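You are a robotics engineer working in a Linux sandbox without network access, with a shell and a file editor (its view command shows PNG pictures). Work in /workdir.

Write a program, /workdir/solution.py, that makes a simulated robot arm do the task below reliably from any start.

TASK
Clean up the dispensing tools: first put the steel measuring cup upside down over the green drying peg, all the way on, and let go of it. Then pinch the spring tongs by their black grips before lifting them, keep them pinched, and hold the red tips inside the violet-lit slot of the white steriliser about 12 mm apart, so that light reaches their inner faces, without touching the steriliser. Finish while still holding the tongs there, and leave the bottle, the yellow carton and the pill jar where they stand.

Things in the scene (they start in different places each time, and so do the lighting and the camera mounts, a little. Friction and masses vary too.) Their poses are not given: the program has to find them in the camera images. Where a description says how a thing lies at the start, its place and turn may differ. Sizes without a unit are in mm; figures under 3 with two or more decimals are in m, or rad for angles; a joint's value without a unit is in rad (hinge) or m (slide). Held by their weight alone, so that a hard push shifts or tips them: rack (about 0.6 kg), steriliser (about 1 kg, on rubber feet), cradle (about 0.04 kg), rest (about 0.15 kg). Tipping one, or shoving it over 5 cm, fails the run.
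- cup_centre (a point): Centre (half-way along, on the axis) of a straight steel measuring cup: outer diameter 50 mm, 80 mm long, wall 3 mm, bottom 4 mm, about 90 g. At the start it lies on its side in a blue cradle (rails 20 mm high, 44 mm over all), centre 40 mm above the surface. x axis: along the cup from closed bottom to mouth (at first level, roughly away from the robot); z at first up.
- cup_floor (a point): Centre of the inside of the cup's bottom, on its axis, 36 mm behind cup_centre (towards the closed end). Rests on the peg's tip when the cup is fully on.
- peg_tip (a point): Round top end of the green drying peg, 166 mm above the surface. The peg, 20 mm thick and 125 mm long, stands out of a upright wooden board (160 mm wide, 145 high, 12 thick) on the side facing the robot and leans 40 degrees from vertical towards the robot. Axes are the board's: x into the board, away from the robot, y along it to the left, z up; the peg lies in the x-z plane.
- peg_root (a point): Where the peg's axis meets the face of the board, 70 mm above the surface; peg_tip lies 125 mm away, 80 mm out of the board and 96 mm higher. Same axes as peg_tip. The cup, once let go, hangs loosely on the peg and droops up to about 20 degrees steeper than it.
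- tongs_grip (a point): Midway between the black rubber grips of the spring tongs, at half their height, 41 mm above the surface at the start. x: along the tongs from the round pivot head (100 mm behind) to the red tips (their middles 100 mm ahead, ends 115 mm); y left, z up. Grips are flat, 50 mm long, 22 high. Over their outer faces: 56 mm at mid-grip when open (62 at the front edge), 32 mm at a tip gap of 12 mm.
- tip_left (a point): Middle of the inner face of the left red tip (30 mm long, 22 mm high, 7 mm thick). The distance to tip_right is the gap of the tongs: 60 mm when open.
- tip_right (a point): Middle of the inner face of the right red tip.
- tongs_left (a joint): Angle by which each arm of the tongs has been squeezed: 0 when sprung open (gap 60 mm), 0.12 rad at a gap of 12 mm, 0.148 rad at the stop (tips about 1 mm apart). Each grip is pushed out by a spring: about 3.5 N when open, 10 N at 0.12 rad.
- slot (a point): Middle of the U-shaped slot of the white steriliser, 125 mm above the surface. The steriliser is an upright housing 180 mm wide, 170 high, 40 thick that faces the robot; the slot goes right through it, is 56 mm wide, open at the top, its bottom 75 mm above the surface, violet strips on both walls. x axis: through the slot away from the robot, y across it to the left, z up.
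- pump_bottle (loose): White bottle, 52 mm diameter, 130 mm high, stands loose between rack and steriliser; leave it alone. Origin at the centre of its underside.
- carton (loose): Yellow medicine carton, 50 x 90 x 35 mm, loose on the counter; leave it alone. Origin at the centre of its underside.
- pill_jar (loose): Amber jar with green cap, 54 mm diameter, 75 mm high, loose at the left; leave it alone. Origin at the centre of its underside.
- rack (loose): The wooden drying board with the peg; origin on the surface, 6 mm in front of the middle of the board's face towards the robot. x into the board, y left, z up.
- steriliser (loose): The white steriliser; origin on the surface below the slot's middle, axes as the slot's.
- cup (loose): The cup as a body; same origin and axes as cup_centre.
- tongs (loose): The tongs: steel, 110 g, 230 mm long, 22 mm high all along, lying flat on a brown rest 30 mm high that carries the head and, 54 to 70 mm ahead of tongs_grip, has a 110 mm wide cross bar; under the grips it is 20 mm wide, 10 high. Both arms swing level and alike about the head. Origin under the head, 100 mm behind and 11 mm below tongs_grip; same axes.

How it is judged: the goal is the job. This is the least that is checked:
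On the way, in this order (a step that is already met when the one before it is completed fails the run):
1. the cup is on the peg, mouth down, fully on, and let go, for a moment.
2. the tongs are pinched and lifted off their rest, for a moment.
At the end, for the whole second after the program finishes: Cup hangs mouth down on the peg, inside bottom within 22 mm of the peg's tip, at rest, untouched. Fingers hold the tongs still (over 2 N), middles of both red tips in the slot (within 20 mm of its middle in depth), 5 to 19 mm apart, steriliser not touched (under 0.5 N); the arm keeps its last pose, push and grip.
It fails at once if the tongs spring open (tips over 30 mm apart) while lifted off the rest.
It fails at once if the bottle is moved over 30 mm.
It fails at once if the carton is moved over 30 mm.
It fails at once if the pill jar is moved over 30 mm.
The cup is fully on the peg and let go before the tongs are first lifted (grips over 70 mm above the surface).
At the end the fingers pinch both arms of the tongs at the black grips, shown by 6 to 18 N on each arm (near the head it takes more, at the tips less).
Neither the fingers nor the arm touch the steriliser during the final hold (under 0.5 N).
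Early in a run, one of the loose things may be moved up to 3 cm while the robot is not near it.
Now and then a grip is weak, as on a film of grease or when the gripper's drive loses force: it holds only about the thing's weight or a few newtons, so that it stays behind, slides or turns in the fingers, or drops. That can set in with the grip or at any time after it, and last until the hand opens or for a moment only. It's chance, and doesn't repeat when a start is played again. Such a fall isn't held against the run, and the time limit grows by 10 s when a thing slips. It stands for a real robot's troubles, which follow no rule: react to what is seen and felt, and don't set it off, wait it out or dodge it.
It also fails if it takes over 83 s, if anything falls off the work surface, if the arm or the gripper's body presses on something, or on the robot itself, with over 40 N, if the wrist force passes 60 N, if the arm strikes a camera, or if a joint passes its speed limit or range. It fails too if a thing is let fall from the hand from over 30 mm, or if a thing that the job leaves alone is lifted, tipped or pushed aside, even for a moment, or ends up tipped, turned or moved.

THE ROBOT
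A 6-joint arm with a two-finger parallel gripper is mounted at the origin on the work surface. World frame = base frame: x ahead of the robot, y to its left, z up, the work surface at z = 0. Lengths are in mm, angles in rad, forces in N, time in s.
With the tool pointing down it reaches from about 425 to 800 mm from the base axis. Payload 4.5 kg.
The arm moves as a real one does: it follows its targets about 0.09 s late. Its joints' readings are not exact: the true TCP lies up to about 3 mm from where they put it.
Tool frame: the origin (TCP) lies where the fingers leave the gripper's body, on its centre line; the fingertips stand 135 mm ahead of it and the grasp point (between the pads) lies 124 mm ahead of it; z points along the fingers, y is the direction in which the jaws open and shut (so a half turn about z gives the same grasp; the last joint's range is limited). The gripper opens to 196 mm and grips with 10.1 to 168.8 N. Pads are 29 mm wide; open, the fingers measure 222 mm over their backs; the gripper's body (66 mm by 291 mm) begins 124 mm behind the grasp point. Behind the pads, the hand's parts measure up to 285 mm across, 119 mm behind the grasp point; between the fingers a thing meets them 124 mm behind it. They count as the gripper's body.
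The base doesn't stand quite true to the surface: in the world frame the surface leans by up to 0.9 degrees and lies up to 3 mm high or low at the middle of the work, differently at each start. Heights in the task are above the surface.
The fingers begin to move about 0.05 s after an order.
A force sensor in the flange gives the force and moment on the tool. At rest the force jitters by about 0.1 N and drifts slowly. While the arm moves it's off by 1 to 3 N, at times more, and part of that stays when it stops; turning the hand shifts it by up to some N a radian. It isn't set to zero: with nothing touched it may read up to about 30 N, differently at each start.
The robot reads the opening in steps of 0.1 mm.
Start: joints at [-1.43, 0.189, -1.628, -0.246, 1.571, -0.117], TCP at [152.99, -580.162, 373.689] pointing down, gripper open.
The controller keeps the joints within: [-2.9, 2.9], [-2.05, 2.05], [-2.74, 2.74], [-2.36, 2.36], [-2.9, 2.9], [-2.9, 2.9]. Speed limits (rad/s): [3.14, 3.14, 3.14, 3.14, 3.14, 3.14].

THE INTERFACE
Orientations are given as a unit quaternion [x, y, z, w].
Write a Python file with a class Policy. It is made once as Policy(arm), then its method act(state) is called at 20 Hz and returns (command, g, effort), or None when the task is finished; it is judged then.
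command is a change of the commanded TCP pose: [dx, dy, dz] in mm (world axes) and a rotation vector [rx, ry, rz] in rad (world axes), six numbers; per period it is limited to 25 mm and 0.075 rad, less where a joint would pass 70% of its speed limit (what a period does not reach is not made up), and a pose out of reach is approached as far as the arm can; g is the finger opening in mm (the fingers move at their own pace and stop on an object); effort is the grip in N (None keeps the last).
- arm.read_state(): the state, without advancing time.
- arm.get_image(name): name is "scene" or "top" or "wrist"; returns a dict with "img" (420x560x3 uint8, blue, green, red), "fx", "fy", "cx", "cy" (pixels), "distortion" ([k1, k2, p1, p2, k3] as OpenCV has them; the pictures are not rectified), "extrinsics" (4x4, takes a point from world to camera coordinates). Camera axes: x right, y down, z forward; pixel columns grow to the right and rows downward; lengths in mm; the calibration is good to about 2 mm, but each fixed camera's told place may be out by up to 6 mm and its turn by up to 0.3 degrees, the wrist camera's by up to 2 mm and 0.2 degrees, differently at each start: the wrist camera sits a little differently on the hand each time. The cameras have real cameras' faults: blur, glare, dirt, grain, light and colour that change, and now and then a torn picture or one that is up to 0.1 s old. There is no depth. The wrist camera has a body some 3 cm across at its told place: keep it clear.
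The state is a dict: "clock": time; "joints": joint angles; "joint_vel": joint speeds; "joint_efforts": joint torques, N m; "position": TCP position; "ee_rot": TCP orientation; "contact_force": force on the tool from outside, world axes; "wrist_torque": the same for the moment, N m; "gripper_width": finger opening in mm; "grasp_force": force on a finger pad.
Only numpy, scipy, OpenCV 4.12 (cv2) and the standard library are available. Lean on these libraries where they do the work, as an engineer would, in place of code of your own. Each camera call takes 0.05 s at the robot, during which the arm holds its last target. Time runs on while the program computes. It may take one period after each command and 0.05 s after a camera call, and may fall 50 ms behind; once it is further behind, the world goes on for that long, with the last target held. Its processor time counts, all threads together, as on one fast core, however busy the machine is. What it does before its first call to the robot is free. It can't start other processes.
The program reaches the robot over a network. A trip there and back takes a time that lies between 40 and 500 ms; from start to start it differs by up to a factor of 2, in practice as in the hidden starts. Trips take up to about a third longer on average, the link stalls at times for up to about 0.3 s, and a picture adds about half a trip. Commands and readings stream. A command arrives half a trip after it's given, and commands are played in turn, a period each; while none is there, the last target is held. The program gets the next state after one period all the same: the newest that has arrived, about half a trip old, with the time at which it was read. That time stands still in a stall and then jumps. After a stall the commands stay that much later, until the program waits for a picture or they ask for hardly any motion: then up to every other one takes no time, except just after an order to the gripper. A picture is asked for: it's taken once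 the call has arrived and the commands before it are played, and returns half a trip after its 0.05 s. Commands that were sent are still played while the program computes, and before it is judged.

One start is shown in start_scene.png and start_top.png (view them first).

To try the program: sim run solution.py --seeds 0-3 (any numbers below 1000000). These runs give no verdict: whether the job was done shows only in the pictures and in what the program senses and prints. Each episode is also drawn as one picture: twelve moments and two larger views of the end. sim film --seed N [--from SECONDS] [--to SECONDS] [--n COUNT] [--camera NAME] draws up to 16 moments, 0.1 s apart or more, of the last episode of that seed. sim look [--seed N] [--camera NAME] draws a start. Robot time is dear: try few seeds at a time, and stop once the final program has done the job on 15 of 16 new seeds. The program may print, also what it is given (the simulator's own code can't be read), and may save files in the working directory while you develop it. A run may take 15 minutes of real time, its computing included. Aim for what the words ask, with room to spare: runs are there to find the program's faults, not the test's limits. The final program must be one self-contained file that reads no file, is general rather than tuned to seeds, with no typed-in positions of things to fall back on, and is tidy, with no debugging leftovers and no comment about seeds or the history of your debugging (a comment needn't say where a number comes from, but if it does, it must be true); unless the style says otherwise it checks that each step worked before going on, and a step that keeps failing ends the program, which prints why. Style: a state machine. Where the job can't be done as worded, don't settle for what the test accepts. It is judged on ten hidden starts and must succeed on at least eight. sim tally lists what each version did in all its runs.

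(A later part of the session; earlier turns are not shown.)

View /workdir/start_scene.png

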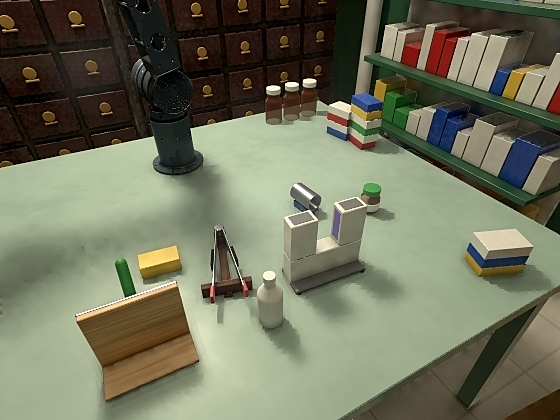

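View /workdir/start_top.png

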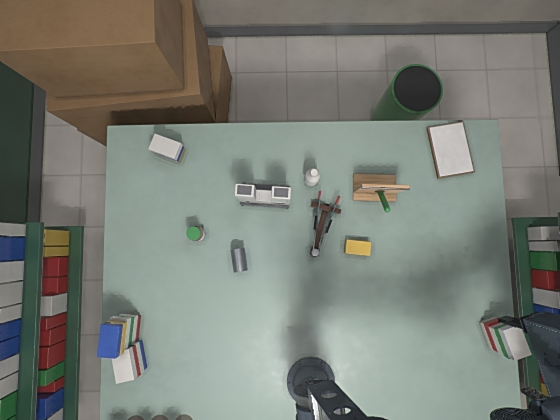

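```bash
cd /workdir && wc -l solution.py dev/p*.py && cat dev/p4_policy.py
```

```bash
cd /workdir && cat dev/p1_geom.py dev/p2_vision.py
```

```bash
cd /workdir && cat dev/p3_plan.py; cat dev/t_rel.py; cat dev/tail.py
```

```text
  1143 solution.py
   100 dev/p1_geom.py
   330 dev/p2_vision.py
   200 dev/p3_plan.py
   513 dev/p4_policy.py
    38 dev/probe.py
    28 dev/probe2.py
  2352 total

# ---------------------------------------------------------------- moving and sensing

PERIOD = 0.05
FAST, CARRY, APPROACH, CREEP = 440.0, 300.0, 80.0, 35.0  # mm/s
CUP_EFFORT, TONGS_EFFORT = 22.0, 25.0


class Setback(Exception):
    """A step did not work; the job goes on in the named state."""

    def __init__(self, why, state):
        super().__init__(why)
        self.state = state


class Robot:
    """Actions of the arm, as generators that yield one command per period."""

    def __init__(self, arm):
        self.arm = arm
        self.state = arm.read_state()
        self.target = tool_pose(self.state)
        self.opening, self.effort = self.state["gripper_width"], CUP_EFFORT
        self.load = None  # name and pose in the hand of the thing that is held
        self.watching = False  # whether a failing grip interrupts the action

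    def grip_is_firm(self, name):
        width, force = self.state["gripper_width"], self.state["grasp_force"]
        if name == "cup":
            return abs(width - CUP_WIDTH) < 4 and force > CUP_EFFORT / 2
        return abs(width - PINCH_WIDTH) < 3 and force > 5

    def is_empty(self):
        return self.state["grasp_force"] < 0.5

    def step(self, target):
        command, self.target = difference(self.target, target), target
        yield command, self.opening, self.effort
        if self.watching and not self.grip_is_firm(self.load[0]):
            self.watching = False
            raise Setback(f"the grip on the {self.load[0]} gave way", f"recover_{self.load[0]}")

    def settle(self):
        """Wait until the arm has come to rest at its target, or as near as it can get."""
        for _ in range(30):
            yield from self.step(self.target)
            error = difference(tool_pose(self.state), self.target)
            if (np.linalg.norm(error[:3]) < 1.5 and np.linalg.norm(error[3:]) < 0.006
                    and np.abs(self.state["joint_vel"]).max() < 0.02):
                return
        self.target = tool_pose(self.state)

    def follow(self, path, speed):
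        """Targets along a path, one per period, within the speed limits and with smooth ramps."""
        shares = np.linspace(0, 1, 21)
        poses = [path(share) for share in shares]
        joints = [inverse(T) for T in poses]
        if any(q is None or (np.abs(q) > JOINT_RANGE).any() for q in joints):
            raise Setback("a move would leave the arm's range", None)
        steps = np.array([difference(A, B) for A, B in zip(poses, poses[1:])])
        periods = np.max([np.linalg.norm(steps[:, :3], axis=1) / PERIOD / FAST, np.linalg.norm(steps[:, 3:], axis=1) / 0.065,
                          np.abs(np.diff(joints, axis=0)).max(axis=1) / 0.09], axis=0) * FAST / speed
        elapsed = np.r_[0, np.cumsum(periods + 1e-6)]
        pace = np.convolve(np.ones(int(np.ceil(elapsed[-1]))), np.hanning(9)[1:-1])
        return map(path, np.interp(np.cumsum(pace) / pace.sum() * elapsed[-1], elapsed, shares))

    def travel(self, scene, goal, speed=FAST):
        """Go to a pose around the obstacles."""
        width = max(self.opening, self.state["gripper_width"]) if self.load else self.opening
        for stop in scene.route(self.target, goal, width, self.load):
            for target in self.follow(swing(self.target, stop), speed):
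                yield from self.step(target)
        yield from self.settle()

    def slide(self, goal, speed, force_limit=np.inf):
        """Go straight to a pose; False if the hand met more than the force limit and stopped."""
        baseline = np.array(self.state["contact_force"])

        def blocked():
            return np.linalg.norm(self.state["contact_force"] - baseline) > force_limit

        start = self.target
        for target in self.follow(line(start, goal), speed):
            yield from self.step(target)
            if blocked():
                break
        else:
            yield from self.settle()
            if not blocked():
                return True
        for target in self.follow(line(self.target, blend(tool_pose(self.state), start, 0.05)), FAST):
            yield from self.step(target)
        yield from self.settle()
        return False

    def grip(self, opening, effort=None):
        """Move the fingers and wait until they have stopped."""
        self.opening, self.effort = opening, effort or self.effort
        before, deadline = self.state["gripper_width"], self.state["clock"] + 2
        while abs(self.state["gripper_width"] - before) < min(3, abs(opening - before) - 1) and self.state["clock"] < deadline:
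            yield from self.step(self.target)
        yield from self.fingers_still()

    def fingers_still(self):
        widths = {}
        while len(widths) < 40:
            yield from self.step(self.target)
            widths[self.state["clock"]] = self.state["gripper_width"]
            if len(widths) >= 4 and np.ptp(list(widths.values())[-4:]) < 0.25:
                return

    def look(self, camera="wrist"):
        shot = self.arm.get_image(camera)
        if camera != "wrist":
            return View(shot)
        return View(shot, self.target, self.state["gripper_width"])


# ---------------------------------------------------------------- the state machine

MAX_VISITS = 5
LEAST_MATCH = 0.12
HALF_TURN = pose(rz=np.pi)
PINCH_SHIFT = pose(x=-3)  # the head draws back as the arms swing shut between the pads


class Policy:
    """Each state is a generator of commands that returns the next state's name or raises a Setback."""

    def __init__(self, arm):
        self.robot = Robot(arm)
        self.home = self.robot.target
        self.things = {}  # the latest pose of each thing
        self.fallen = set()  # names of the things that have slipped, and so may lie aslant
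        self.usual_match = {}  # how well a thing matched before it slipped, while it should still be near
        self.views = []  # wrist pictures of the thing that is to be picked up
        self.fall_heading = None  # the cup's heading before a fall, while it is not known which end is its mouth
        self.slot_view = None  # wrist picture of the steriliser
        self.grasp = None
        self.roll = 0.0  # turn of the hand about the peg
        self.commands = self.run()

    def act(self, state):
        self.robot.state = state
        return next(self.commands, None)

    def run(self):
        state, visits = "survey", Counter()
        while state != "done":
            visits[state] += 1
            if visits[state] > MAX_VISITS:
                self.report(f"giving up: {state} keeps failing")
                return
            try:
                state = yield from getattr(self, state)()
            except Setback as setback:
                self.report(f"{state}: {setback}")
                if setback.state is None:
                    self.report("giving up: there is no way round that")
                    return
                state = setback.state

    def report(self, text):
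        print(f"{self.robot.state['clock']:5.1f} s  {text}")

    # ---- shared steps

    def scene(self, *without):
        return Scene(self.things, without)

    def usable(self, poses):
        """The first of the tool poses that is in reach and clear, or None."""
        scene = self.scene()
        return next((T for T in poses if joint_margin(T) > 0.1 and scene.clearance(T, self.robot.opening) > 15), None)

    def look_at(self, name, x):
        """Take a wrist picture from above a thing."""
        self.robot.opening = 110.0
        tool = self.usable(viewpoints(self.things[name], x))
        if tool is None:
            raise Setback(f"the {name} is out of reach", None)
        yield from self.robot.travel(self.scene(), tool)
        return self.robot.look()

    def look_from_top(self, *without):
        """Take a top picture with the arm out of the way."""
        if self.robot.target is not self.home:
            yield from self.robot.travel(self.scene(*without), self.home)
        return self.robot.look("top")

    def locate(self, views, name, radius, turn, otherwise, spread=ON_SURFACE):
        """Measure a thing's pose anew, near where it was last seen, and tell how well it matches."""
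        T = find_near(views, name, self.things[name], radius, turn, spread)
        if name in self.fallen and len(views) > 1:
            T = find_aslant(views, name, T)
        match = max(view.match(MODELS[name], T) for view in views)
        if match < LEAST_MATCH:
            raise Setback(f"the {name} cannot be seen at the expected place", otherwise)
        self.things[name] = T
        return match

    def measure(self, name, x):
        """Find the thing that is to be picked up from above."""
        self.views = [(yield from self.look_at(name, x))]
        match = self.locate(self.views, name, 60, 0.6 if name in self.fallen else 0.3, f"find_{name}")
        if match < 0.75 * self.usual_match.setdefault(name, match):
            raise Setback(f"the {name} did not stay at this place", f"find_{name}")

    def update_obstacles(self, view, names):
        """Follow those of the things that are well in view, in case one has been moved."""
        for name in names:
            if view.coverage(MODELS[name], self.things[name]) > 0.55:
                T = find_near([view], name, self.things[name], 35, 0 if name in ("jar", "bottle") else 0.12)
                if view.match(MODELS[name], T) > 0.28:
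                    self.things[name] = T

    def pick(self, name, planner, radius, holder, closed, effort):
        """Hover over a thing, measure it from there too, go down and close the fingers on it."""
        robot = self.robot
        for measured_twice in (False, True):
            if name not in self.fallen:
                self.things[holder] = self.things[name]
            self.grasp = planner(self.things)
            if self.grasp is None:
                raise Setback("no grasp is both clear and in reach", f"find_{name}")
            robot.opening = self.grasp.opening
            yield from robot.travel(self.scene(), self.grasp.tool @ HOVER)
            if not measured_twice:
                self.locate(self.views + [robot.look()], name, radius, 0.18, f"find_{name}")
        arrived = yield from robot.slide(self.grasp.tool, CREEP if name in self.fallen else APPROACH, 8)
        if arrived:
            yield from robot.grip(closed, effort)
        if not (arrived and robot.grip_is_firm(name)):
            why = "the grip is not firm" if arrived else "the hand was stopped on its way down"
            retry = f"find_{name}" if robot.is_empty() else f"measure_{name}"
            self.fallen.add(name)
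            yield from self.let_go(self.grasp.opening)
            raise Setback(why, retry)
        robot.load, robot.watching = (name, between_pads(robot.target, self.things[name])), True

    def let_go(self, opening, retreat=None):
        """Open the fingers and draw them back."""
        robot = self.robot
        robot.load, robot.watching = None, False
        yield from robot.grip(opening)
        yield from robot.slide(robot.target @ HOVER if retreat is None else retreat, CARRY)

    def has_slipped(self, view):
        """Measure the pose in the hand of the thing that is held, and tell whether it has shifted."""
        robot = self.robot
        name, in_hand = robot.load
        T, slipped = find_held(view, name, robot.target @ in_hand)
        robot.load = name, inv(robot.target) @ T
        return slipped

    def above_grasp(self):
        """Whether the hand has done no more than lift since it gripped."""
        return np.linalg.norm((self.robot.target - self.grasp.tool)[:2, 3]) < 5

    def put_back(self):
        """Set the held thing down where it was picked up, so that it can be gripped anew."""
        robot = self.robot
        name, robot.watching = robot.load[0], False
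        above = pose(z=30) @ self.grasp.tool
        if not self.above_grasp() or robot.target[2, 3] > above[2, 3]:
            yield from robot.travel(self.scene(name), above, CARRY)
        if not robot.is_empty():
            yield from robot.slide(self.grasp.tool, CREEP, 4)
        self.fallen.add(name)
        yield from self.let_go(self.grasp.opening)
        return f"measure_{name}"

    def lost(self, name):
        """The setback for a thing that has left the hand."""
        robot, stayed = self.robot, self.above_grasp()
        if not stayed:
            self.things[name] = robot.target @ robot.load[1]
        robot.load = None
        self.fallen.add(name)
        return Setback(f"the hand has lost the {name}", f"measure_{name}" if stayed else f"find_{name}")

    def find_again(self, name, height):
        """Search the work area for a thing that has been lost, whichever way it is turned."""
        view = yield from self.look_from_top(name)
        taken = footprints({other: T for other, T in self.things.items() if other != name})
        self.things[name] = find_anywhere(view, name, height, np.pi / 2 if name == "cup" else np.pi, taken)
        self.fallen.add(name)
        self.usual_match[name] = 0.0

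    # ---- finding everything

    def survey(self):
        view, things = (yield from self.look_from_top()), {}
        for name, (height, turn) in STARTS.items():
            things[name] = find_anywhere(view, name, height, turn, footprints(things))
            if view.match(MODELS[name], things[name]) < LEAST_MATCH:
                raise Setback(f"the {name} cannot be found", "survey")
        self.things = {**things, "cradle": things["cup"], "rest": things["tongs"]}
        return "measure_rack"

    def measure_rack(self):
        view = yield from self.look_at("rack", -110)
        self.locate([view], "rack", 45, 0.18, "survey")
        self.update_obstacles(view, ("bottle", "jar", "carton"))
        return "measure_cup"

    # ---- the cup

    def measure_cup(self):
        yield from self.measure("cup", 15)
        self.update_obstacles(self.views[0], ("rack", "steriliser", "tongs", "carton", "jar"))
        self.things["rest"] = self.things["tongs"]
        return "sight_cup"

    def sight_cup(self):
        """Look slantwise at an end of the cup, for its height and, after a fall, to tell mouth from bottom."""
        known, scene = self.fall_heading is None, self.scene("cup", "cradle")
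        ends = [self.things["cup"] @ turn for turn in ([pose()] if known else [pose(), HALF_TURN])]
        for cup in sorted(ends, key=lambda T: -T[:2, 0] @ T[:2, 3]):
            tool = self.usable(T for T in end_views(cup) if scene.in_sight(T, apply(cup, (CUP_HALF_LENGTH, 0, 0))))
            if tool is not None:
                self.things["cup"] = cup
                yield from self.robot.travel(self.scene(), tool)
                self.views.append(self.robot.look())
                self.locate(self.views, "cup", 45, 0.18, "find_cup")
                break
        if not known:
            # A cup seldom turns end for end as it falls; it takes clearer evidence to believe that it has.
            cup = self.things["cup"]
            alike = np.cos(heading(cup) - self.fall_heading)
            is_mouth = alike > 0 if tool is None else end_relief(self.views[-1], cup) > 0.065 - 0.025 * alike
            self.things["cup"], self.fall_heading = cup if is_mouth else cup @ HALF_TURN, None
        return "grasp_cup"

    def grasp_cup(self):
        yield from self.pick("cup", plan_cup_grasp, 10 if len(self.views) > 1 else 45, "cradle", CUP_WIDTH - 20, CUP_EFFORT)
        return "lift_cup"

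    def lift_cup(self):
        robot = self.robot
        yield from robot.slide(CUP_LIFT @ self.grasp.tool, CARRY / 2)
        if self.has_slipped(robot.look()) and "cup" not in self.fallen:
            raise Setback("the cup has slipped in the fingers", "put_back")
        return "carry_cup"

    def plan_roll(self):
        merit, self.roll = plan_hanging(self.scene("cup"), self.things["rack"], self.robot.load[1])
        if merit <= 0:
            raise Setback("the peg cannot be reached with the cup held so", "put_back")

    def at_peg(self, along):
        return tool_at_peg(self.things["rack"], self.robot.load[1], self.roll, along)

    def tip_in_cup(self):
        """The peg's tip in the frame of the held cup."""
        return (inv(tool_pose(self.robot.state) @ self.robot.load[1]) @ self.things["rack"] @ PEG_TIP)[:3, 3]

    def carry_cup(self):
        self.plan_roll()
        yield from self.robot.travel(self.scene("cup"), self.at_peg(CUP_STANDOFF - 10), CARRY)
        return "align_cup"

    def align_cup(self):
        robot = self.robot
        view, robot.watching = robot.look(), True
        if self.has_slipped(view):
            self.report("the cup has slipped in the fingers; allowing for it")
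        self.locate([view], "rack", 40, 0.12, "align_cup", KNOWN_HEIGHT)
        self.things["rack"] = find_near([view], "peg", self.things["rack"], 0, 0, KNOWN_HEIGHT)
        seated = self.at_peg(CUP_SEATED)
        if min(joint_margin(seated), joint_margin(retreat_from_peg(self.things["rack"], seated))) < 0.02:
            raise Setback("the peg is out of reach from this side", "carry_cup")
        yield from robot.slide(self.at_peg(CUP_STANDOFF + 10), APPROACH)
        return "seat_cup"

    def seat_cup(self):
        robot = self.robot
        yield from robot.slide(self.at_peg(CUP_SEATED), CREEP, 5)
        self.things["rack"] = refine([robot.look()], MODELS["board"], self.things["rack"], [5, 5, 1, 0.01, 0.01, 0.02])
        if self.tip_in_cup()[0] + CUP_FLOOR > 15:
            yield from robot.slide(self.at_peg(CUP_STANDOFF - 10), APPROACH)
            raise Setback("the cup did not go all the way on", "align_cup")
        return "release_cup"

    def release_cup(self):
        """Let go, and see that the cup hangs all the way on the peg."""
        rack, released = self.things["rack"], self.robot.target
        peg = rack @ PEG_TIP
        yield from self.let_go(CUP_RELEASE_OPENING, retreat_from_peg(rack, released))
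        view = self.robot.look()
        view.hide(apply(rack, BOARD_TOP))
        if view.match(MODELS["peg"], rack) > 0.5:
            self.things["cup"] = peg
            raise Setback("the peg is bare", "find_cup")
        drooping = [peg @ pose(ry=droop) @ pose(x=CUP_FLOOR, rx=self.roll) for droop in np.arange(0, 0.5, 0.1)]
        cup = search([view], CUP_SILHOUETTE, drooping, grid(25, 5, 10, 2.5) @ peg[:3, :3].T)[0]
        self.things["cup"] = cup = refine([view], CUP_SILHOUETTE, cup, [4, 3, 3, 0.01, 0.06, 0.06])
        gap = -apply(inv(peg) @ cup, (-CUP_FLOOR, 0, 0))[0]
        if gap > 12:
            self.grasp = Grasp(pose(*-min(gap, 25) * peg[:3, 0]) @ released, CUP_RELEASE_OPENING)
            raise Setback(f"the cup hangs {gap:.0f} mm short", "regrip_cup")
        self.report(f"the cup hangs on the peg, its floor {max(gap, 0):.0f} mm from the tip along the peg")
        return "measure_steriliser"

    def regrip_cup(self):
        """Take hold of a cup that hangs only part of the way on, and push it further."""
        robot, peg = self.robot, self.things["rack"] @ PEG_TIP
        gap = CUP_FLOOR - (inv(peg) @ self.things["cup"])[0, 3]
        yield from robot.slide(self.grasp.tool, APPROACH, 5)
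        yield from robot.grip(CUP_WIDTH - 20, CUP_EFFORT)
        yield from robot.slide(pose(*min(gap, 25) * peg[:3, 0]) @ robot.target, CREEP, 4)
        return "release_cup"

    def recover_cup(self):
        robot = self.robot
        yield from robot.fingers_still()
        yield from robot.settle()
        tip = self.tip_in_cup()
        if tip[0] < CUP_HALF_LENGTH - 10 and np.hypot(tip[1], tip[2]) < CUP_WIDTH / 2:
            return "release_cup" if robot.is_empty() else "seat_cup"
        if robot.is_empty():
            raise self.lost("cup")
        if not robot.grip_is_firm("cup"):
            raise Setback("the grip stays weak", "put_back")
        robot.watching = True
        if self.above_grasp():
            return "lift_cup"
        self.has_slipped(robot.look())
        return "carry_cup"

    def find_cup(self):
        if self.fall_heading is None:
            self.fall_heading = heading(self.things["cup"])
        yield from self.find_again("cup", CUP_WIDTH / 2)
        return "measure_cup"

    # ---- the tongs

    def measure_steriliser(self):
        self.slot_view = yield from self.look_at("steriliser", -90)
        self.locate([self.slot_view], "steriliser", 45, 0.18, "measure_steriliser")
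        self.update_obstacles(self.slot_view, ("bottle",))
        return "measure_tongs"

    def measure_tongs(self):
        yield from self.measure("tongs", -50)
        self.update_obstacles(self.views[0], ("carton",))
        return "pinch_tongs"

    def pinch_tongs(self):
        yield from self.pick("tongs", plan_tongs_grasp, 10, "rest", PINCH_WIDTH, TONGS_EFFORT)
        self.robot.load = "tongs", self.robot.load[1] @ PINCH_SHIFT
        return "lift_tongs"

    def inspect_tongs(self):
        """Take a wrist picture, and have the tongs gripped anew if it shows that they have slipped."""
        view = self.robot.look()
        if self.has_slipped(view):
            raise Setback("the tongs have slipped in the fingers", "withdraw_tongs")
        return view

    def at_slot(self, along):
        return tool_at_slot(self.things["steriliser"], self.robot.load[1], along)

    def lift_tongs(self):
        yield from self.robot.slide(TONGS_LIFT @ self.grasp.tool, CARRY / 2)
        self.inspect_tongs()
        return "carry_tongs"

    def carry_tongs(self):
        yield from self.robot.travel(self.scene("tongs"), self.at_slot(TONGS_STANDOFF), CARRY)
        self.inspect_tongs()
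        return "insert_tongs"

    def insert_tongs(self):
        """Move the tips to the slot's middle, and see that they are there."""
        robot = self.robot
        if not (yield from robot.slide(self.at_slot(TONGS_INSERTED), APPROACH, 5)):
            yield from robot.slide(self.at_slot(TONGS_STANDOFF), APPROACH)
            raise Setback("the tongs met the steriliser", "put_back")
        self.locate([self.inspect_tongs(), self.slot_view], "steriliser", 5, 0, "insert_tongs")
        yield from robot.settle()
        tips = apply(inv(self.things["steriliser"] @ SLOT) @ tool_pose(robot.state) @ robot.load[1], (100, 0, 0))
        if (np.abs(tips) > (7, 5, 12)).any():
            raise Setback("the tips are off the slot's middle", "insert_tongs")
        self.report(f"done: the tips are {np.linalg.norm(tips):.0f} mm from the slot's middle, the grips pinched to "
                    f"{robot.state['gripper_width']:.1f} mm with {robot.state['grasp_force']:.1f} N")
        return "done"

    def withdraw_tongs(self):
        """Draw the tips out of the slot, if they are in it."""
        robot, steriliser = self.robot, self.things["steriliser"]
        robot.watching = False
        grips = (inv(steriliser) @ robot.target @ robot.load[1])[:3, 3]
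        if grips[0] > TONGS_STANDOFF and abs(grips[1]) < 20:
            yield from robot.slide(pose(*steriliser[:3, 0] * (TONGS_STANDOFF - grips[0])) @ robot.target, APPROACH)
        return "put_back"

    def recover_tongs(self):
        robot = self.robot
        yield from robot.fingers_still()
        yield from robot.settle()
        if robot.is_empty():
            raise self.lost("tongs")
        if not robot.grip_is_firm("tongs"):
            raise Setback("the grip stays weak", "withdraw_tongs")
        robot.watching = True
        return "lift_tongs" if self.above_grasp() else "carry_tongs"

    def find_tongs(self):
        yield from self.find_again("tongs", 21)
        return "measure_tongs"
```

```text
"""Hang the measuring cup on the drying peg, then hold the pinched tongs in the steriliser's slot.

Things are found by matching the outlines of small 3D models to colour edges: coarsely in the top
camera, then precisely in the wrist camera just before they are needed.  Grasps are chosen for joint
range and for clearance of the wide hand.  Policy is the state machine that runs the job.

Lengths are in mm, angles in rad, forces in N.  Poses are 4x4 matrices.
"""
from collections import Counter, namedtuple
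from itertools import product, takewhile
from operator import itemgetter

import cv2
import numpy as np
from scipy.spatial.distance import cdist
from scipy.spatial.transform import Rotation

cv2.setNumThreads(1)
inv = np.linalg.inv


# ---------------------------------------------------------------- poses and kinematics

def pose(x=0.0, y=0.0, z=0.0, rx=0.0, ry=0.0, rz=0.0):
    """A shift and a rotation vector as a pose."""
    T = np.eye(4)
    T[:3, :3] = cv2.Rodrigues(np.array([rx, ry, rz], float))[0]
    T[:3, 3] = x, y, z
    return T


def apply(T, points):
    return np.asarray(points, float) @ T[:3, :3].T + T[:3, 3]


def heading(T):
    return np.arctan2(T[1, 0], T[0, 0])


def difference(A, B):
    """Shift and rotation vector, in world axes, that take pose A to pose B."""
    return np.r_[B[:3, 3] - A[:3, 3], Rotation.from_matrix(B[:3, :3] @ A[:3, :3].T).as_rotvec()]


def blend(A, B, share):
    step = difference(A, B) * share
    T = pose(0, 0, 0, *step[3:]) @ A
    T[:3, 3] = A[:3, 3] + step[:3]
    return T


def tool_pose(state):
    T = np.eye(4)
    T[:3, :3] = Rotation.from_quat(state["ee_rot"]).as_matrix()
    T[:3, 3] = state["position"]
    return T


# Link lengths, fitted to the arm's joint and pose readings.
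SHOULDER_HEIGHT, UPPER_ARM, FOREARM, WRIST_LINK, WRIST_OFFSET, TOOL_LENGTH = 264.4, 373.9, 310.6, 224.5, 70.06, 182.4
JOINT_RANGE = np.array([2.9, 2.05, 2.74, 2.36, 2.9, 2.9])
DOWN = pose(rx=np.pi)
GRASP_DEPTH = 124.0


def forward(q):
    return (pose(z=SHOULDER_HEIGHT, rz=q[0]) @ pose(ry=q[1]) @ pose(z=UPPER_ARM, ry=-q[2])
            @ pose(z=FOREARM, ry=q[3]) @ pose(y=WRIST_OFFSET, z=WRIST_LINK, rz=q[4] - np.pi / 2)
            @ pose(ry=np.pi / 2) @ pose(z=TOOL_LENGTH, rz=q[5] + np.pi))


def inverse(T):
    """Joints for a tool pose, elbow up as at the start; None if it is out of reach."""
    axis = T[:3, 2]
    wrist = T[:3, 3] - TOOL_LENGTH * axis
    radius = np.hypot(wrist[0], wrist[1])
    if radius < 2 * WRIST_OFFSET:
        return None
    q0 = np.arctan2(wrist[1], wrist[0]) - np.arcsin(WRIST_OFFSET / radius)
    out, side = np.array([np.cos(q0), np.sin(q0), 0]), np.array([-np.sin(q0), np.cos(q0), 0])
    pitch = np.pi / 2 + np.arctan2(-axis @ out, -axis[2])
    link = np.sin(pitch) * out + [0, 0, np.cos(pitch)]
    end = wrist - WRIST_LINK * link
    u, v = end @ out, end[2] - SHOULDER_HEIGHT
    bend = (u * u + v * v - UPPER_ARM ** 2 - FOREARM ** 2) / (2 * UPPER_ARM * FOREARM)
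    if abs(bend) > 1:
        return None
    elbow = np.arccos(bend)
    q1 = np.arctan2(u, v) - np.arctan2(FOREARM * np.sin(elbow), UPPER_ARM + FOREARM * bend)
    q5 = np.arctan2(-link @ T[:3, 1], link @ T[:3, 0])
    return np.array([q0, q1, -elbow, pitch - q1 - elbow, np.pi / 2 + np.arcsin(axis @ side), q5])


def joint_margin(T):
    """How far a tool pose is from the nearest joint limit, straight elbow or aligned wrist."""
    q = inverse(T)
    if q is None:
        return -1.0
    return min((JOINT_RANGE - np.abs(q)).min(), -q[2] - 0.3, np.sin(q[4]) - 0.3)


# ---------------------------------------------------------------- models of the things

# A part is the convex hull of its points; its cue names the colour in which it stands out from its
# surroundings, and a flat part may be visible only from the side it is facing.  The cue "grey" scores
# the colour along the outline and not an edge.  A model lists its parts, those that hide others first.
Part = namedtuple("Part", "points cue weight facing", defaults=[1.0, None])


def box(x, y, z):
    return np.array(list(product(x, y, z)), float)


def cylinder(radius, z, n=20):
    angles = np.linspace(0, 2 * np.pi, n, endpoint=False)
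    return np.array([(radius * np.cos(a), radius * np.sin(a), h) for h in z for a in angles])


def tongs_model(squeeze):
    """The tongs about the middle of their grips, each arm squeezed by the given angle."""
    tips, grips, arms = [], [], []
    for side in (1, -1):
        swing = pose(x=-100, rz=side * (PINCH_ANGLE - squeeze))
        tips.append(Part(apply(swing, box((185, 215), (6.3 * side, 13.5 * side), (-11, 11))), "red", 2.0))
        grips.append(Part(apply(swing, box((75, 125), (9 * side, 16 * side), (-11, 11))), "dark"))
        arms.append(Part(apply(swing, box((15, 185), (6 * side, 9 * side), (11,))), "any", 0.3))
    return tips + grips + arms + [Part(cylinder(12, (11,)) - (102.5, 0, 0), "any")]


PINCH_ANGLE, PINCH_WIDTH = 0.12, 32.0
CUP_WIDTH, CUP_HALF_LENGTH, CUP_FLOOR = 50.0, 40.0, 36.0
PEG_LEAN = np.radians(40)
PEG_TIP = pose(-80.3, 0, 165.8, ry=np.pi / 2 - PEG_LEAN)  # x runs down the peg; the rack's origin is under the board's face
SLOT = pose(z=125)

ALONG_X = pose(ry=np.pi / 2)
CUP_SHAPE = apply(ALONG_X, cylinder(CUP_WIDTH / 2, (-CUP_HALF_LENGTH, CUP_HALF_LENGTH), 32))
PEG_SHAPE = apply(PEG_TIP @ ALONG_X, np.vstack(
    [cylinder(10 * np.sin(a), (10 - 10 * np.cos(a),)) for a in (0.2, 0.6, 1.1, 1.57)] + [cylinder(10, (108,))]))
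CUP_MOUTH = Part(apply(ALONG_X, cylinder(22.5, (CUP_HALF_LENGTH,), 32)), "dark", 1.0, (1, 0, -0.1))
CUP_SILHOUETTE = [Part(CUP_SHAPE, "dark", 0.4), Part(CUP_SHAPE, "any")]
HOUSING = [box((-20, 20), y, (10, z)) for y, z in (((-90, -28), 170), ((28, 90), 170), ((-90, 90), 75))]
MODELS = {
    "cup": [CUP_MOUTH, Part(box((-36, 36), (-5, 5), (22,)), "grey", 1.5), Part(box((-37, 37), (-9, 9), (22,)), "streak"),
            *CUP_SILHOUETTE],
    "tongs": tongs_model(0.0),
    "rack": [Part(PEG_SHAPE, "green", 2.0), Part(box((0, 12), (-80, 80), (10, 145)), "yellow"),
             Part(box((-26, 74), (-80, 80), (0, 10)), "yellow", 0.5)],
    "steriliser": [*(Part(box((-15.5, 15.5), (y - 23.5, y + 23.5), (170.5,)), "dark") for y in (-59, 59)),
                   *(Part(box((-12, 12), (y,), (85, 162)), "blue", 1.0, (0, -y, 0)) for y in (-28, 28)),
                   *(Part(piece, cue, 0.4) for cue in ("red", "any") for piece in HOUSING),
                   *(Part(box((-30, 50), (-90, 90), (3, 10)), cue, 0.6) for cue in ("red", "dark"))],
    "bottle": [Part(np.vstack([cylinder(26, (0, 95)), cylinder(13, (130,))]), cue) for cue in ("red", "any")],
    "jar": [Part(cylinder(25, (63, 75)), "green")],
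    "carton": [Part(box((-25, 25), (-45, 45), (0, 35)), "yellow")],
}
MODELS["peg"], MODELS["board"] = MODELS["rack"][:1], MODELS["rack"][1:]
BOARD_TOP = box((-7, 14), (-82, 82), (60, 148))
# Models of things in the hand, and by what factor a slipped pose must match better to be believed.
HELD = {"cup": (CUP_SILHOUETTE, 1.0), "tongs": (tongs_model(PINCH_ANGLE), 1.17)}


# ---------------------------------------------------------------- vision

Outline = namedtuple("Outline", "points normals weights cues")
UNSIGNED = ("any", "streak")
HAND_ROW = 280  # the hand hides the wrist picture below this row


class View:
    """A rectified picture with its camera and the gradients of its colour cues."""

    def __init__(self, shot, tool=None, opening=None):
        self.K = np.array([[shot["fx"], 0, shot["cx"]], [0, shot["fy"], shot["cy"]], [0, 0, 1]])
        self.E = np.array(shot["extrinsics"], float)
        self.image = cv2.undistort(shot["img"], self.K, np.array(shot["distortion"], float))
        self.visible = np.zeros(self.image.shape[:2], np.uint8)
        self.visible[3:-3 if tool is None else HAND_ROW, 3:-3] = 1
        if tool is not None:
            for side in (1, -1):
                self.hide(apply(tool, box((-17, 17), (side * (opening / 2 + 1), side * (opening / 2 + 16)), (0, 137))))
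        colours = self.image[self.visible > 0][::7]
        counter = np.median(colours, axis=0)
        self.burnt = np.mean(colours[:, 1] > 248)  # in a burnt-out picture even faint edges count
        blue, green, red = cv2.split(self.image.astype(np.float32) / np.float32(np.maximum(counter, 1)))
        light = (red + green + blue) / 3
        blue, green, red = (colour / (0.6 * light + 0.4) for colour in (blue, green, red))
        self.channels = {"red": red - green, "green": green - (red + blue) / 2, "blue": blue - green,
                         "yellow": (2 * red + green) / 3 - blue, "dark": -light}
        self.fields = {}

    def project(self, points):
        p = apply(self.E, points) @ self.K.T
        return p[..., :2] / p[..., 2:]

    def hide(self, points):
        """Ignore the part of the picture that a convex body covers."""
        cv2.fillConvexPoly(self.visible, cv2.convexHull(np.int32(self.project(points))), 0)
        self.fields = {}

    def gradient(self, cue):
        """The cue's gradient, scaled so that an edge which just stands out from the grain has length 1."""
        cue = "dark" if cue in UNSIGNED else cue
        if cue not in self.fields:
            smooth = cv2.GaussianBlur(self.channels[cue], (0, 0), 0.8 if cue == "dark" else 1.2)
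            field = cv2.merge([cv2.Sobel(smooth, -1, 1, 0, scale=0.125), cv2.Sobel(smooth, -1, 0, 1, scale=0.125)])
            grain = np.median(np.linalg.norm(field[::4, ::4][self.visible[::4, ::4] > 0], axis=1))
            unit = max(3 * grain, (0.04 if cue == "dark" else 0.015) * (1 - 0.7 * self.burnt))
            self.fields[cue] = field * self.visible[..., None] / np.float32(unit)
        return self.fields[cue]

    def greyness(self):
        """Up to 1 where the picture is less green than the counter around it; shadows give 0 or less."""
        if "grey" not in self.fields:
            red, blue = (cv2.GaussianBlur(self.channels[cue], (0, 0), 1.5) for cue in ("red", "blue"))
            level = np.minimum((red + blue) / 2, np.minimum(red, blue) + 0.1)
            small = np.uint8(np.clip(128 + 400 * level[::4, ::4], 0, 255))
            around = cv2.resize(np.float32(cv2.medianBlur(small, 25)) - 128, level.shape[::-1]) / 400
            self.fields["grey"] = np.tanh((level - around) / 0.07) * self.visible
        return self.fields["grey"]

    def response(self, outline, pixels, saturate):
        """Edge strength across the outline at pixels[point, sample]."""
        result = np.zeros(pixels.shape[:2], np.float32)
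        for cue in set(outline.cues):
            rows = outline.cues == cue
            field = self.greyness() if cue == "grey" else self.gradient(cue)
            g = cv2.remap(field, pixels[rows].astype(np.float32), None, cv2.INTER_LINEAR)
            if cue == "grey":
                result[rows] = g * saturate
                continue
            normals = outline.normals[rows, None].astype(np.float32)
            across = -(g[..., 0] * normals[..., 0] + g[..., 1] * normals[..., 1])
            if saturate:
                across /= np.sqrt(1 + g[..., 0] ** 2 + g[..., 1] ** 2)
            result[rows] = across if cue not in UNSIGNED else across * across if saturate else np.abs(across) * (cue == "any")
        return result

    def score(self, outline, pixels):
        """How well the outline lies on edges, for each sample: about 0 for nothing, 1 at best."""
        return outline.weights @ self.response(outline, pixels, True) / outline.weights.sum()

    def outline(self, model, T, spacing):
        """Points, in the model's frame, along the parts' silhouettes, with their outward image normals."""
        eye = inv(self.E @ T)[:3, 3]
        model = [part for part in model if part.facing is None or (eye - part.points[0]) @ part.facing > 0]
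        corners = [self.project(apply(T, part.points)).astype(np.float32) for part in model]
        orders = [cv2.convexHull(c, returnPoints=False)[:, 0] for c in corners]
        hulls = [c[order] for c, order in zip(corners, orders)]
        samples = []
        for i, (part, hull, order) in enumerate(zip(model, hulls, orders)):
            sides = np.roll(hull, -1, axis=0) - hull
            lengths = np.linalg.norm(sides, axis=1) + 1e-6
            ends = np.cumsum(lengths)
            count = max(8, int(ends[-1] / spacing))
            along = (np.arange(count) + 0.5) * ends[-1] / count
            k = np.searchsorted(ends, along)
            share = (1 - (ends[k] - along) / lengths[k])[:, None]
            points = part.points[order[k]] * (1 - share) + part.points[np.roll(order, -1)[k]] * share
            normals = sides[k, ::-1] * (1, -1) / lengths[k, None]
            covers = hulls[:i] + [h for h, _ in takewhile(lambda later: later[1].cue == part.cue, zip(hulls[i + 1:], model[i + 1:]))]
            for point, normal, pixel in zip(points, normals, (hull[k] + share * sides[k]).tolist()):
                if all(cv2.pointPolygonTest(h, pixel, True) < 0.5 for h in covers):
                    samples.append((point, normal, part.weight, part.cue))
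        points, normals, weights, cues = map(np.array, zip(*samples))
        return Outline(points, normals, np.float32(weights), cues)

    def pixels(self, points):
        return np.float32(self.project(points))[:, None]

    def coverage(self, model, T):
        """Share of the model's outline that lies in the clear part of the picture."""
        outline = self.outline(model, T, 4)
        seen = cv2.remap(self.visible, self.pixels(apply(T, outline.points)), None, cv2.INTER_NEAREST)
        return np.average(seen[:, 0], weights=outline.weights)

    def evidence(self, model, T):
        outline = self.outline(model, T, 2)
        return self.score(outline, self.pixels(apply(T, outline.points)))[0]

    def match(self, model, T):
        """The score of that part of the outline which can be seen."""
        return self.evidence(model, T) / max(self.coverage(model, T), 0.4)


def search(views, model, poses, shifts, count=1):
    """Try each pose at every one of the world shifts; the best few results that lie apart."""
    scores, found = np.zeros((len(poses), len(shifts))), []
    for view, (i, T) in product(views, enumerate(poses)):
        outline = view.outline(model, T, 4)
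        moves = np.float32(shifts @ (view.K @ view.E[:3, :3]).T).T
        p = np.float32(apply(view.E @ T, outline.points) @ view.K.T)
        depth = p[:, 2:] + moves[2]
        pixels = cv2.merge([(p[:, :1] + moves[0]) / depth, (p[:, 1:2] + moves[1]) / depth])
        scores[i] += view.score(outline, pixels)
    for _ in range(count):
        i, k = np.unravel_index(scores.argmax(), scores.shape)
        found.append(pose(*shifts[k]) @ poses[i])
        scores[:, np.linalg.norm(shifts - shifts[k], axis=1) < 20] = -np.inf
    return found


def refine(views, model, T, spread, expected=None):
    """Fit the pose to the nearest edges by robust least squares.

    spread is how far, along and about the model's axes, the pose may differ from the expected one.
    Each view may also be shifted a little, and its edges swollen by blur or glare.
    """
    expected = T if expected is None else expected
    precision = 1 / np.r_[spread, np.tile([0.7, 0.7, 0.7], len(views))] ** 2
    nudges = np.array([1, 1, 1, 0.01, 0.01, 0.01]) * 0.1
    x = np.zeros(len(precision))
    for reach in (4, 3, 2, 2):
        offsets = np.arange(-reach, reach + 0.1, 0.25)
        rows, errors, weights = [], [], []
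        for i, view in enumerate(views):
            outline = view.outline(model, T, 3)
            own = slice(6 + 3 * i, 9 + 3 * i)
            pixels = view.project(apply(T, outline.points))
            J = np.zeros((len(pixels), len(x)))
            for k, nudge in enumerate(np.diag(nudges)):
                moved = view.project(apply(T @ pose(*nudge), outline.points))
                J[:, k] = ((moved - pixels) * outline.normals).sum(axis=1) / nudges[k]
            J[:, own] = np.c_[outline.normals, np.ones(len(pixels))]
            reaches = (J[:, own] @ x[own])[:, None] + offsets
            profile = view.response(outline, pixels[:, None] + reaches[..., None] * outline.normals[:, None], False)
            peak = profile.argmax(axis=1)
            strength = np.maximum(profile.max(axis=1), 0) * (peak > 0) * (peak < len(offsets) - 1)
            rows.append(J)
            errors.append(offsets[peak])
            weights.append(0.3 * outline.weights * strength ** 2 / (1 + strength ** 2))
        J, errors, weights = np.vstack(rows), np.concatenate(errors), np.concatenate(weights)
        x[:6] = difference(np.eye(4), inv(expected) @ T)
        step = np.zeros(len(x))
        for _ in range(4):
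            w = weights / (1 + ((errors - J @ step) / (0.4 * reach)) ** 2) ** 2
            step = np.linalg.solve((J.T * w) @ J + np.diag(precision), (J.T * w) @ errors - precision * x)
        T = T @ pose(*step[:6])
        x += step
    return T


def grid(x, y, z, step):
    axes = [np.arange(-(half // step), half // step + 1) * step for half in (x, y, z)]
    return np.array(list(product(*axes)), float)


def turned(T, limit, step):
    """The pose at several headings within the limit."""
    count = int(round(limit / step))
    return [T @ pose(rz=k * step) for k in range(-count, count + 1)]


# How far a thing's pose may differ from the expected one, along and about its axes.
ON_SURFACE = np.array([50, 50, 4, 0.01, 0.01, 0.3])
KNOWN_HEIGHT = np.array([50, 50, 1.2, 0.01, 0.01, 0.03])
FALLEN = np.array([50, 50, 8, 0.1, 0.11, 0.3])
WORK_MIDDLE = pose(x=570)
WORK_SHIFTS = np.array([s for s in grid(250, 500, 0, 6) if np.hypot(*(WORK_MIDDLE[:2, 3] + s[:2])) < 820])
# Height of each thing's origin at the start, and how far it may be turned from facing the robot.
STARTS = {"rack": (0, 0.45), "steriliser": (0, 0.45), "tongs": (41, 0.6), "carton": (0, np.pi / 2),
          "jar": (0, 0), "bottle": (0, 0), "cup": (40, 0.75)}


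def find_anywhere(view, name, height, turn, taken):
    """Search the whole work area of a top view, except within the (place, radius) pairs taken."""
    model, shifts = MODELS[name], WORK_SHIFTS
    for place, radius in taken:
        shifts = shifts[np.linalg.norm((WORK_MIDDLE[:3, 3] + shifts - place)[:, :2], axis=1) > radius]
    found = [search([view], model, turned(T, min(turn, 0.06), 0.06), grid(6, 6, 0, 2))[0]
             for T in search([view], model, turned(WORK_MIDDLE @ pose(z=height), turn, 0.12), shifts, 4)]
    return max(found, key=lambda T: view.evidence(model, T))


def find_near(views, name, T, radius, turn, spread=ON_SURFACE):
    """Search around an earlier estimate; several views also give the height."""
    model = MODELS[name]
    T = search(views, model, turned(T, turn, 0.06), grid(radius, radius, 0, 2.5))[0]
    if len(views) > 1:
        T = search(views, model, [T], grid(8, 8, 12, 2))[0]
    T = search(views, model, turned(T, min(turn, 0.04), 0.02), grid(8, 8, 0, 1))[0]
    return refine(views, model, T, spread)


def find_aslant(views, name, T):
    """The pose of a fallen thing that may lie on top of another, unless the given one fits as well."""
    model = MODELS[name]
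    slopes = [T @ pose(ry=slope) for slope in np.arange(-0.4, 0.41, 0.1)]
    aslant = refine(views, model, search(views, model, slopes, grid(10, 10, 24, 2))[0], FALLEN)
    return aslant if sum(v.evidence(model, aslant) - 1.08 * v.evidence(model, T) for v in views) > 0 else T


def find_held(view, name, expected):
    """The pose of a held thing, and whether it has plainly slid or swivelled between the pads."""
    model, gain = HELD[name]
    axes = expected[:3, :3].T
    kept = search([view], model, [expected], grid(5, 2.5, 0, 0.5) @ axes)[0]
    kept = refine([view], model, kept, [2, 1, 0.3, 0.01, 0.005, 0.02])
    swivelled = [kept @ pose(ry=angle) for angle in np.arange(-0.8, 0.81, 0.1)]
    moved = [refine([view], model, T, [6, 1, 6, 0.01, 0.15, 0.02])
             for T in search([view], model, swivelled, grid(24, 0, 15, 1.5) @ axes, 2) + [kept]]
    moved = max(moved, key=lambda T: view.evidence(model, T) * view.match(model, T))
    shift = np.abs(difference(np.eye(4), inv(expected) @ moved))
    slipped = ((shift[[0, 2, 4]] > (6, 7, 0.13)).any() and view.evidence(model, moved) > view.evidence(model, kept)
               and view.match(model, moved) > gain * view.match(model, kept) + 0.03)
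    return (moved if slipped else kept), slipped


def end_relief(view, cup):
    """How unevenly the cup's end towards its x axis is shaded: little for the flat bottom, much for the mouth."""
    disc = np.vstack([cylinder(radius, (CUP_HALF_LENGTH,), 32) for radius in (6, 11, 15, 18, 21)])
    light = -cv2.remap(view.channels["dark"], view.pixels(apply(cup @ ALONG_X, disc)), None, cv2.INTER_LINEAR)[:, 0]
    even = disc @ np.linalg.lstsq(disc, light, rcond=None)[0]
    return np.abs(light - even).mean() / (light.mean() + 0.05)


FOOTPRINTS = {
    "rack": [(20, y, 70) for y in (-45, 45)],
    "steriliser": [(0, y, 55) for y in (-65, 0, 65)],
    "tongs": [(x, 0, 45) for x in (-90, -30, 30, 80)] + [(62, y, 30) for y in (-35, 35)],
    "carton": [(0, y, 45) for y in (-20, 20)],
    "jar": [(0, 0, 45)],
    "bottle": [(0, 0, 45)],
}


def footprints(things):
    """Discs, as (place, radius), in which the middle of another thing cannot lie."""
    return [(apply(T, (x, y, 0)), radius) for name, T in things.items() for x, y, radius in FOOTPRINTS.get(name, [])]
```

```text

# ---------------------------------------------------------------- clearance and planning

def block(x, y, z, step=12):
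    """Points filling a box."""
    return box(*(np.linspace(lo, hi, int(np.ceil((hi - lo) / step)) + 1) for lo, hi in (x, y, z)))


def tube(radius, lo, hi):
    return cylinder(radius, np.linspace(lo, hi, int((hi - lo) / 10) + 2), 14)


SOLIDS = {
    "cup": apply(ALONG_X, tube(25, -40, 40)),
    "cradle": block((-30, 30), (-22, 22), (-30, -20)),
    "tongs": np.vstack([apply(pose(x=-100, rz=side * PINCH_ANGLE), block((-12, 215), (14 * side,) * 2, (-11, 11)))
                        for side in (1, -1)]),
    "rest": np.vstack([block((54, 70), (-55, 55), (-23, -11)), block((-112, -75), (-15, 15), (-23, -11))]),
    "rack": np.vstack([block((-5, 12), (-80, 80), (10, 145), 17), block((-26, 74), (-80, 80), (10, 10), 17),
                       apply(PEG_TIP @ ALONG_X, tube(10, 0, 120))]),
    "steriliser": np.vstack([block((-20, 20), y, z, 20) for y, z in
                             (((-90, -28), (90, 170)), ((28, 90), (90, 170)), ((-90, 90), (0, 75)))]),
    "bottle": np.vstack([tube(26, 0, 100), tube(14, 110, 130)]),
    "jar": tube(27, 0, 75),
    "carton": block((-25, 25), (-45, 45), (11, 35)),
}
LOADS = {"cup": box((-40, 40), (-25, 25), (-25, 25)), "tongs": box((-112, 115), (-16, 16), (-11, 11))}
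WRIST_CAMERA = np.array([77, -22, -111])  # in the tool frame
merit_of = itemgetter(0)
ROOM = 20.0  # clearance beyond which more does not count


class Scene:
    """The given things as obstacles for the hand, its wrist camera and what it carries."""

    def __init__(self, things, without=()):
        self.points = np.vstack([apply(T, SOLIDS[name]) for name, T in things.items() if name not in without])

    def clearance(self, tool, opening, load=None):
        """Smallest gap to any obstacle, at most ROOM; load is the (name, pose in the hand) of a carried thing."""
        hand = [box((-33, 33), (-146, 146), (-115, 5)), WRIST_CAMERA + box(*[(-22, 22)] * 3)]
        hand += [box((-15, 15), (side * opening / 2, side * (opening / 2 + 13)), (5, 135)) for side in (1, -1)]
        bodies = [(tool, hand)] + ([(tool @ load[1], [LOADS[load[0]]])] if load else [])
        gap = min(ROOM, apply(tool, np.vstack(hand[:2]))[:, 2].min() - 10)
        for T, boxes in bodies:
            points = apply(inv(T), self.points).T.copy()
            for corners in boxes:
                beyond = np.maximum(corners.min(axis=0)[:, None] - points, points - corners.max(axis=0)[:, None])
                gap = min(gap, np.sqrt((np.maximum(beyond, 0) ** 2).sum(axis=0).min()))
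        return gap

    def in_sight(self, tool, point):
        """Whether the wrist camera has a free view of the point and its near surroundings."""
        ray = np.linspace(apply(tool, WRIST_CAMERA), point, 25)[:-3]
        return cdist(ray, self.points).min() > 18

    def route(self, start, goal, opening, load=None):
        """Poses to pass on the way to the goal: the shortest detour that keeps clear, else the clearest."""
        needed = min(15, self.clearance(start, opening, load) - 1, self.clearance(goal, opening, load) - 1)
        best = -np.inf, [goal]
        for back, up in ((0, 0), (60, 0), (0, 50), (60, 50), (0, 110), (60, 110), (0, 190)):
            height = min(start[2, 3], goal[2, 3]) + up
            vias = [pose(x=-shift, z=max(0, height - T[2, 3])) @ T for T, shift in ((start, back), (goal, 0))]
            stops = [via for via, T in zip(vias, (start, goal)) if not np.allclose(via, T)] + [goal]
            if min(map(joint_margin, stops)) < 0.02:
                continue
            gap = min(self.clearance(T, opening, load) for A, B in zip([start] + stops, stops)
                      for T in map(swing(A, B), np.linspace(0, 1, 3 + int(np.linalg.norm(B[:3, 3] - A[:3, 3]) / 25))))
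            if gap >= needed:
                return stops
            best = max(best, (gap, stops), key=merit_of)
        return best[1]


def swing(A, B):
    """The path from A to B that is straight in joint space, as a function of the share gone."""
    qa, qb = inverse(A), inverse(B)
    return lambda share: forward(qa + share * (qb - qa))


def line(A, B):
    return lambda share: blend(A, B, share)


def rating(scene, stops):
    """Merit, at most 1, of (tool pose, opening) stops by their joint margin and clearance; 0 or less if unusable."""
    margin = min(joint_margin(T) for T, _ in stops)
    if margin < 0.03:
        return -1.0
    return np.sqrt(min(1, margin / 0.2) * max(0, min(scene.clearance(T, opening) for T, opening in stops)) / ROOM)


VIEW_HEIGHT = 350.0


def viewpoints(T, x):
    """Poses pointing down, ever farther from the place x ahead of a thing."""
    for shift in (0, 20, -20, 40, -40, 70, -70, 110, -110, 160, -160):
        rz = np.clip(heading(T), -0.6, 0.6)
        place = T[:2, 3] + x * np.array([np.cos(rz), np.sin(rz)])
        yield pose(*place * (1 + shift / np.linalg.norm(place)), VIEW_HEIGHT, rz=rz) @ DOWN


def end_views(cup):
    """Poses that aim the wrist camera slantwise at the end of the cup towards its x axis."""
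    for slant, distance in product((0.7, 0.55, 0.4, 0.3), (270, 330)):
        yield pose(*apply(cup, (CUP_HALF_LENGTH, 0, 0))) @ pose(rz=heading(cup)) @ pose(ry=slant) @ pose(
            -50, 0, distance, rz=np.arctan2(cup[1, 3], cup[0, 3]) - heading(cup)) @ DOWN


Grasp = namedtuple("Grasp", "tool opening")
HOVER = pose(z=-60)  # from a grasp back to where its approach begins
CUP_LIFT, TONGS_LIFT = pose(z=60), pose(z=75)
CUP_STANDOFF, CUP_SEATED, CUP_RELEASE_OPENING = -65.0, CUP_FLOOR - 2, 100.0
TONGS_STANDOFF, TONGS_INSERTED = -165.0, -100.0


def grasp_at(T, tilt, lean, depth, along, opening, floor):
    """A grasp across a thing's y axis, the fingers tilted towards its x axis and leaning about it.

    The grasp point goes the given depth past the thing's middle, unless the floor is in the way.
    """
    tool = T @ pose(x=along, rx=lean) @ pose(ry=-tilt) @ DOWN @ pose(z=depth - GRASP_DEPTH)
    lowest = apply(tool, box((-15, 15), (-opening / 2 - 13, opening / 2 + 13), (135,)))[:, 2].min()
    return Grasp(tool @ pose(z=min(0, lowest - floor)), opening)


def between_pads(tool, T):
    """The pose in the hand that a thing takes when the pads centre it and turn its y axis across them."""
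    in_hand = inv(tool) @ T
    return pose(in_hand[0, 3], 0, in_hand[2, 3], ry=np.arctan2(-in_hand[2, 0], in_hand[0, 0])) @ DOWN


def tool_at_peg(rack, in_hand, roll, along):
    """Tool pose that puts the cup on the peg's axis, its centre the given way down from the tip."""
    return rack @ PEG_TIP @ pose(x=along, rx=roll) @ inv(in_hand)


def retreat_from_peg(rack, tool):
    """Back from the cup and a little up the peg, from where the wrist camera sees the cup's bottom edge."""
    return pose(*-20 * (rack @ PEG_TIP)[:3, 0]) @ tool @ HOVER


def tool_at_slot(steriliser, in_hand, along):
    """Tool pose that holds the tongs level in line with the slot, their grips the given way from its middle."""
    return steriliser @ SLOT @ pose(x=along) @ inv(in_hand)


def plan_hanging(scene, rack, in_hand):
    """The merit and the best roll about the peg for hanging up a cup that lies so in the hand."""
    best = -np.inf, 0.0
    for roll in np.radians([0, 15, -15, 30, -30, 45, -45, 60, -60, 75, -75]):
        penalty = 0.3 * abs(roll)
        if 1 - penalty <= best[0]:
            break
        seated = tool_at_peg(rack, in_hand, roll, CUP_SEATED)
        stops = [(tool_at_peg(rack, in_hand, roll, CUP_STANDOFF), CUP_WIDTH),
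                 (seated, CUP_RELEASE_OPENING), (retreat_from_peg(rack, seated), CUP_RELEASE_OPENING)]
        best = max(best, (rating(scene, stops) * (1 - penalty), roll))
    return best


def approach_stops(grasp, lift):
    return [(blend(grasp.tool, grasp.tool @ HOVER, share), grasp.opening) for share in (0, 0.5, 1)] + [
        (lift @ grasp.tool, grasp.opening)]


def plan_cup_grasp(things):
    """The grasp whose tilt best suits both the pick and the peg; None if there is none."""
    cup, scene = things["cup"], Scene(things, without=("cup",) if things["cup"][2, 3] < 32 else ("cup", "cradle"))
    best = 0.0, None
    for lean, tilt in product(np.radians([0, 15, -15]), np.radians(range(-20, 50, 5))):
        factor = 1 - 0.1 * abs(tilt - 0.35) - 2 * abs(lean)
        if factor <= best[0]:
            continue
        grasps = [grasp_at(cup, tilt, lean, 8, 0, opening, min(cup[2, 3] - 21, 12)) for opening in (78, 66)]
        pick, grasp = max(((rating(scene, approach_stops(grasp, CUP_LIFT)) * factor * share, grasp)
                           for grasp, share in zip(grasps, (1, 0.9))), key=merit_of)
        in_hand = between_pads(grasp.tool, cup)
        if pick > best[0] and in_hand[2, 3] < GRASP_DEPTH + 2:
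            best = max(best, (pick * plan_hanging(scene, things["rack"], in_hand)[0], grasp), key=merit_of)
    return best[1]


def plan_tongs_grasp(things):
    """The clearest grasp on the black grips from which the slot can be reached; None if there is none."""
    tongs, scene = things["tongs"], Scene(things, without=("tongs",))
    floor = min(tongs[2, 3] - 6, 16)
    best = 0.0, None
    for lean, tilt, along, (opening, depth) in product((0, 0.12, -0.12), np.radians([0, 8, -8, 16, -16, 24, -24, 32, -32]),
                                                       (0, -8), ((84, 7), (72, 7), (72, 0))):
        factor = 1 - 0.3 * abs(tilt) - 2 * abs(lean) + 0.01 * along - 0.005 * (84 - opening) - 0.02 * (7 - depth)
        if factor <= best[0]:
            continue
        grasp = grasp_at(tongs, tilt, lean, depth, along, opening, floor)
        in_hand = between_pads(grasp.tool, tongs)
        slot_stops = [(tool_at_slot(things["steriliser"], in_hand, x), PINCH_WIDTH) for x in (TONGS_STANDOFF, TONGS_INSERTED)]
        best = max(best, (factor * rating(scene, approach_stops(grasp, TONGS_LIFT) + slot_stops), grasp), key=merit_of)
    return best[1]

from lib import *
from multiprocessing import Pool
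exec(open('t_stress.py').read().split('def one')[0])
def one(f):
    L,shots,fits,things=pickle.load(open(f,'rb'));o=f[5:-4].ljust(6);out=[]
    for s in [s for s in shots if s['state'] in('release_cup','check_cup') and not s['load']][:1]:
        for lev in (0,300,380):
            v=View(burn(s['shot'],lev),s['tool'],s['w']);rack=s['things']['rack'];peg=rack@PEG_TIP;v.hide(apply(rack,BOARD_TOP))
            dr=[peg @ pose(ry=d) @ pose(x=CUP_FLOOR) for d in np.arange(0, 0.5, 0.1)];r=[]
            for lo,hi in((-4,10),(13,35)):
                sh=np.array([g for g in grid(36,5,12,2) if lo<=-g[0]<=hi])
                c=refine([v],CUP_SILHOUETTE,search([v],CUP_SILHOUETTE,dr,sh@peg[:3,:3].T)[0],[2,3,3,.01,.06,.06]);r+=[-apply(inv(peg)@c,(-36,0,0))[0],v.evidence(CUP_SILHOUETTE,c),v.match(CUP_SILHOUETTE,c)]
            o+=' | peg %.2f on %3.0f %.2f %.2f short %3.0f %.2f %.2f'%(v.match(MODELS['peg'],rack),*r)
    return o
for o in Pool(4).map(one,sorted(glob.glob('runs/*.pkl'))):
    if len(o)>9:print(o)

import pickle as _pk, os as _os, traceback as _tb
_P=Policy
def _f(T): return '(%.1f %.1f %.1f y%.3f p%.3f)'%(*T[:3,3],heading(T),-np.arcsin(T[2,0]))
class Policy(_P):
    def __init__(s,arm):
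        super().__init__(arm); s.L=[];s.shots=[];s.cur='';s.fits=[]
        s.tag='%d'%int(abs(s.robot.state['contact_force'][0])*1000); print('tag',s.tag)
        gi=arm.get_image
        class A:
            def get_image(_,n):
                im=gi(n); s.shots.append(dict(cam=n,shot=im,tool=s.robot.target,w=s.robot.state['gripper_width'],state=s.cur,t=s.robot.state['clock'],things=dict(s.things),load=s.robot.load)); return im
        s.robot.arm=A()
        for n in dir(_P):
            if n in('survey','put_back') or n.split('_')[-1] in('cup','tongs','rack','steriliser') and n not in('tip_in_cup','inspect_tongs'):
                def w(n=n,f=getattr(s,n)):
                    def g(*a):
                        s.cur=n; s.L.append((n,s.robot.state,s.robot.target)); return f(*a)
                    return g
                setattr(s,n,w())
    def locate(s,views,name,*a,**k):
        b=s.things[name]; r=super().locate(views,name,*a,**k); T=s.things[name]
        s.fits.append((len(s.shots)-1,name,T))
        s.report('  %s %s %s d%s m%s'%(s.cur,name,_f(T),(T[:3,3]-b[:3,3]).round(1),[round(float(v.match(MODELS[name],T)),2) for v in views])); return r
    def has_slipped(s,view):
        b=s.robot.load[1]; r=super().has_slipped(view); d=difference(np.eye(4),inv(b)@s.robot.load[1]); T=s.robot.target@s.robot.load[1]
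        n=s.robot.load[0]; s.fits.append((len(s.shots)-1,'cup' if n=='cup' else 'pinched',T))
        s.report('  %s held %s d%s %s m%.2f'%(s.cur,r,d[:3].round(1),d[3:].round(2),view.match(MODELS['cup'] if n=='cup' else HELD['tongs'][0],T))); return r
    def act(s,st):
        s.L.append((s.cur,st,s.robot.target))
        try: r=super().act(st)
        except Exception: print(_tb.format_exc()); r=None
        r=_fault(s,r)
        if r is None or st['clock']>80:
            if r is None or not getattr(s,'saved',0): _pk.dump((s.L,s.shots,s.fits,s.things),open('/workdir/dev/runs/%s.pkl'%s.tag,'wb')); s.saved=1
        return r

_sm=end_relief
def end_relief(v,c):
    r=_sm(v,c); print('mouth',r); return r
def _fault(s,r): return r
```

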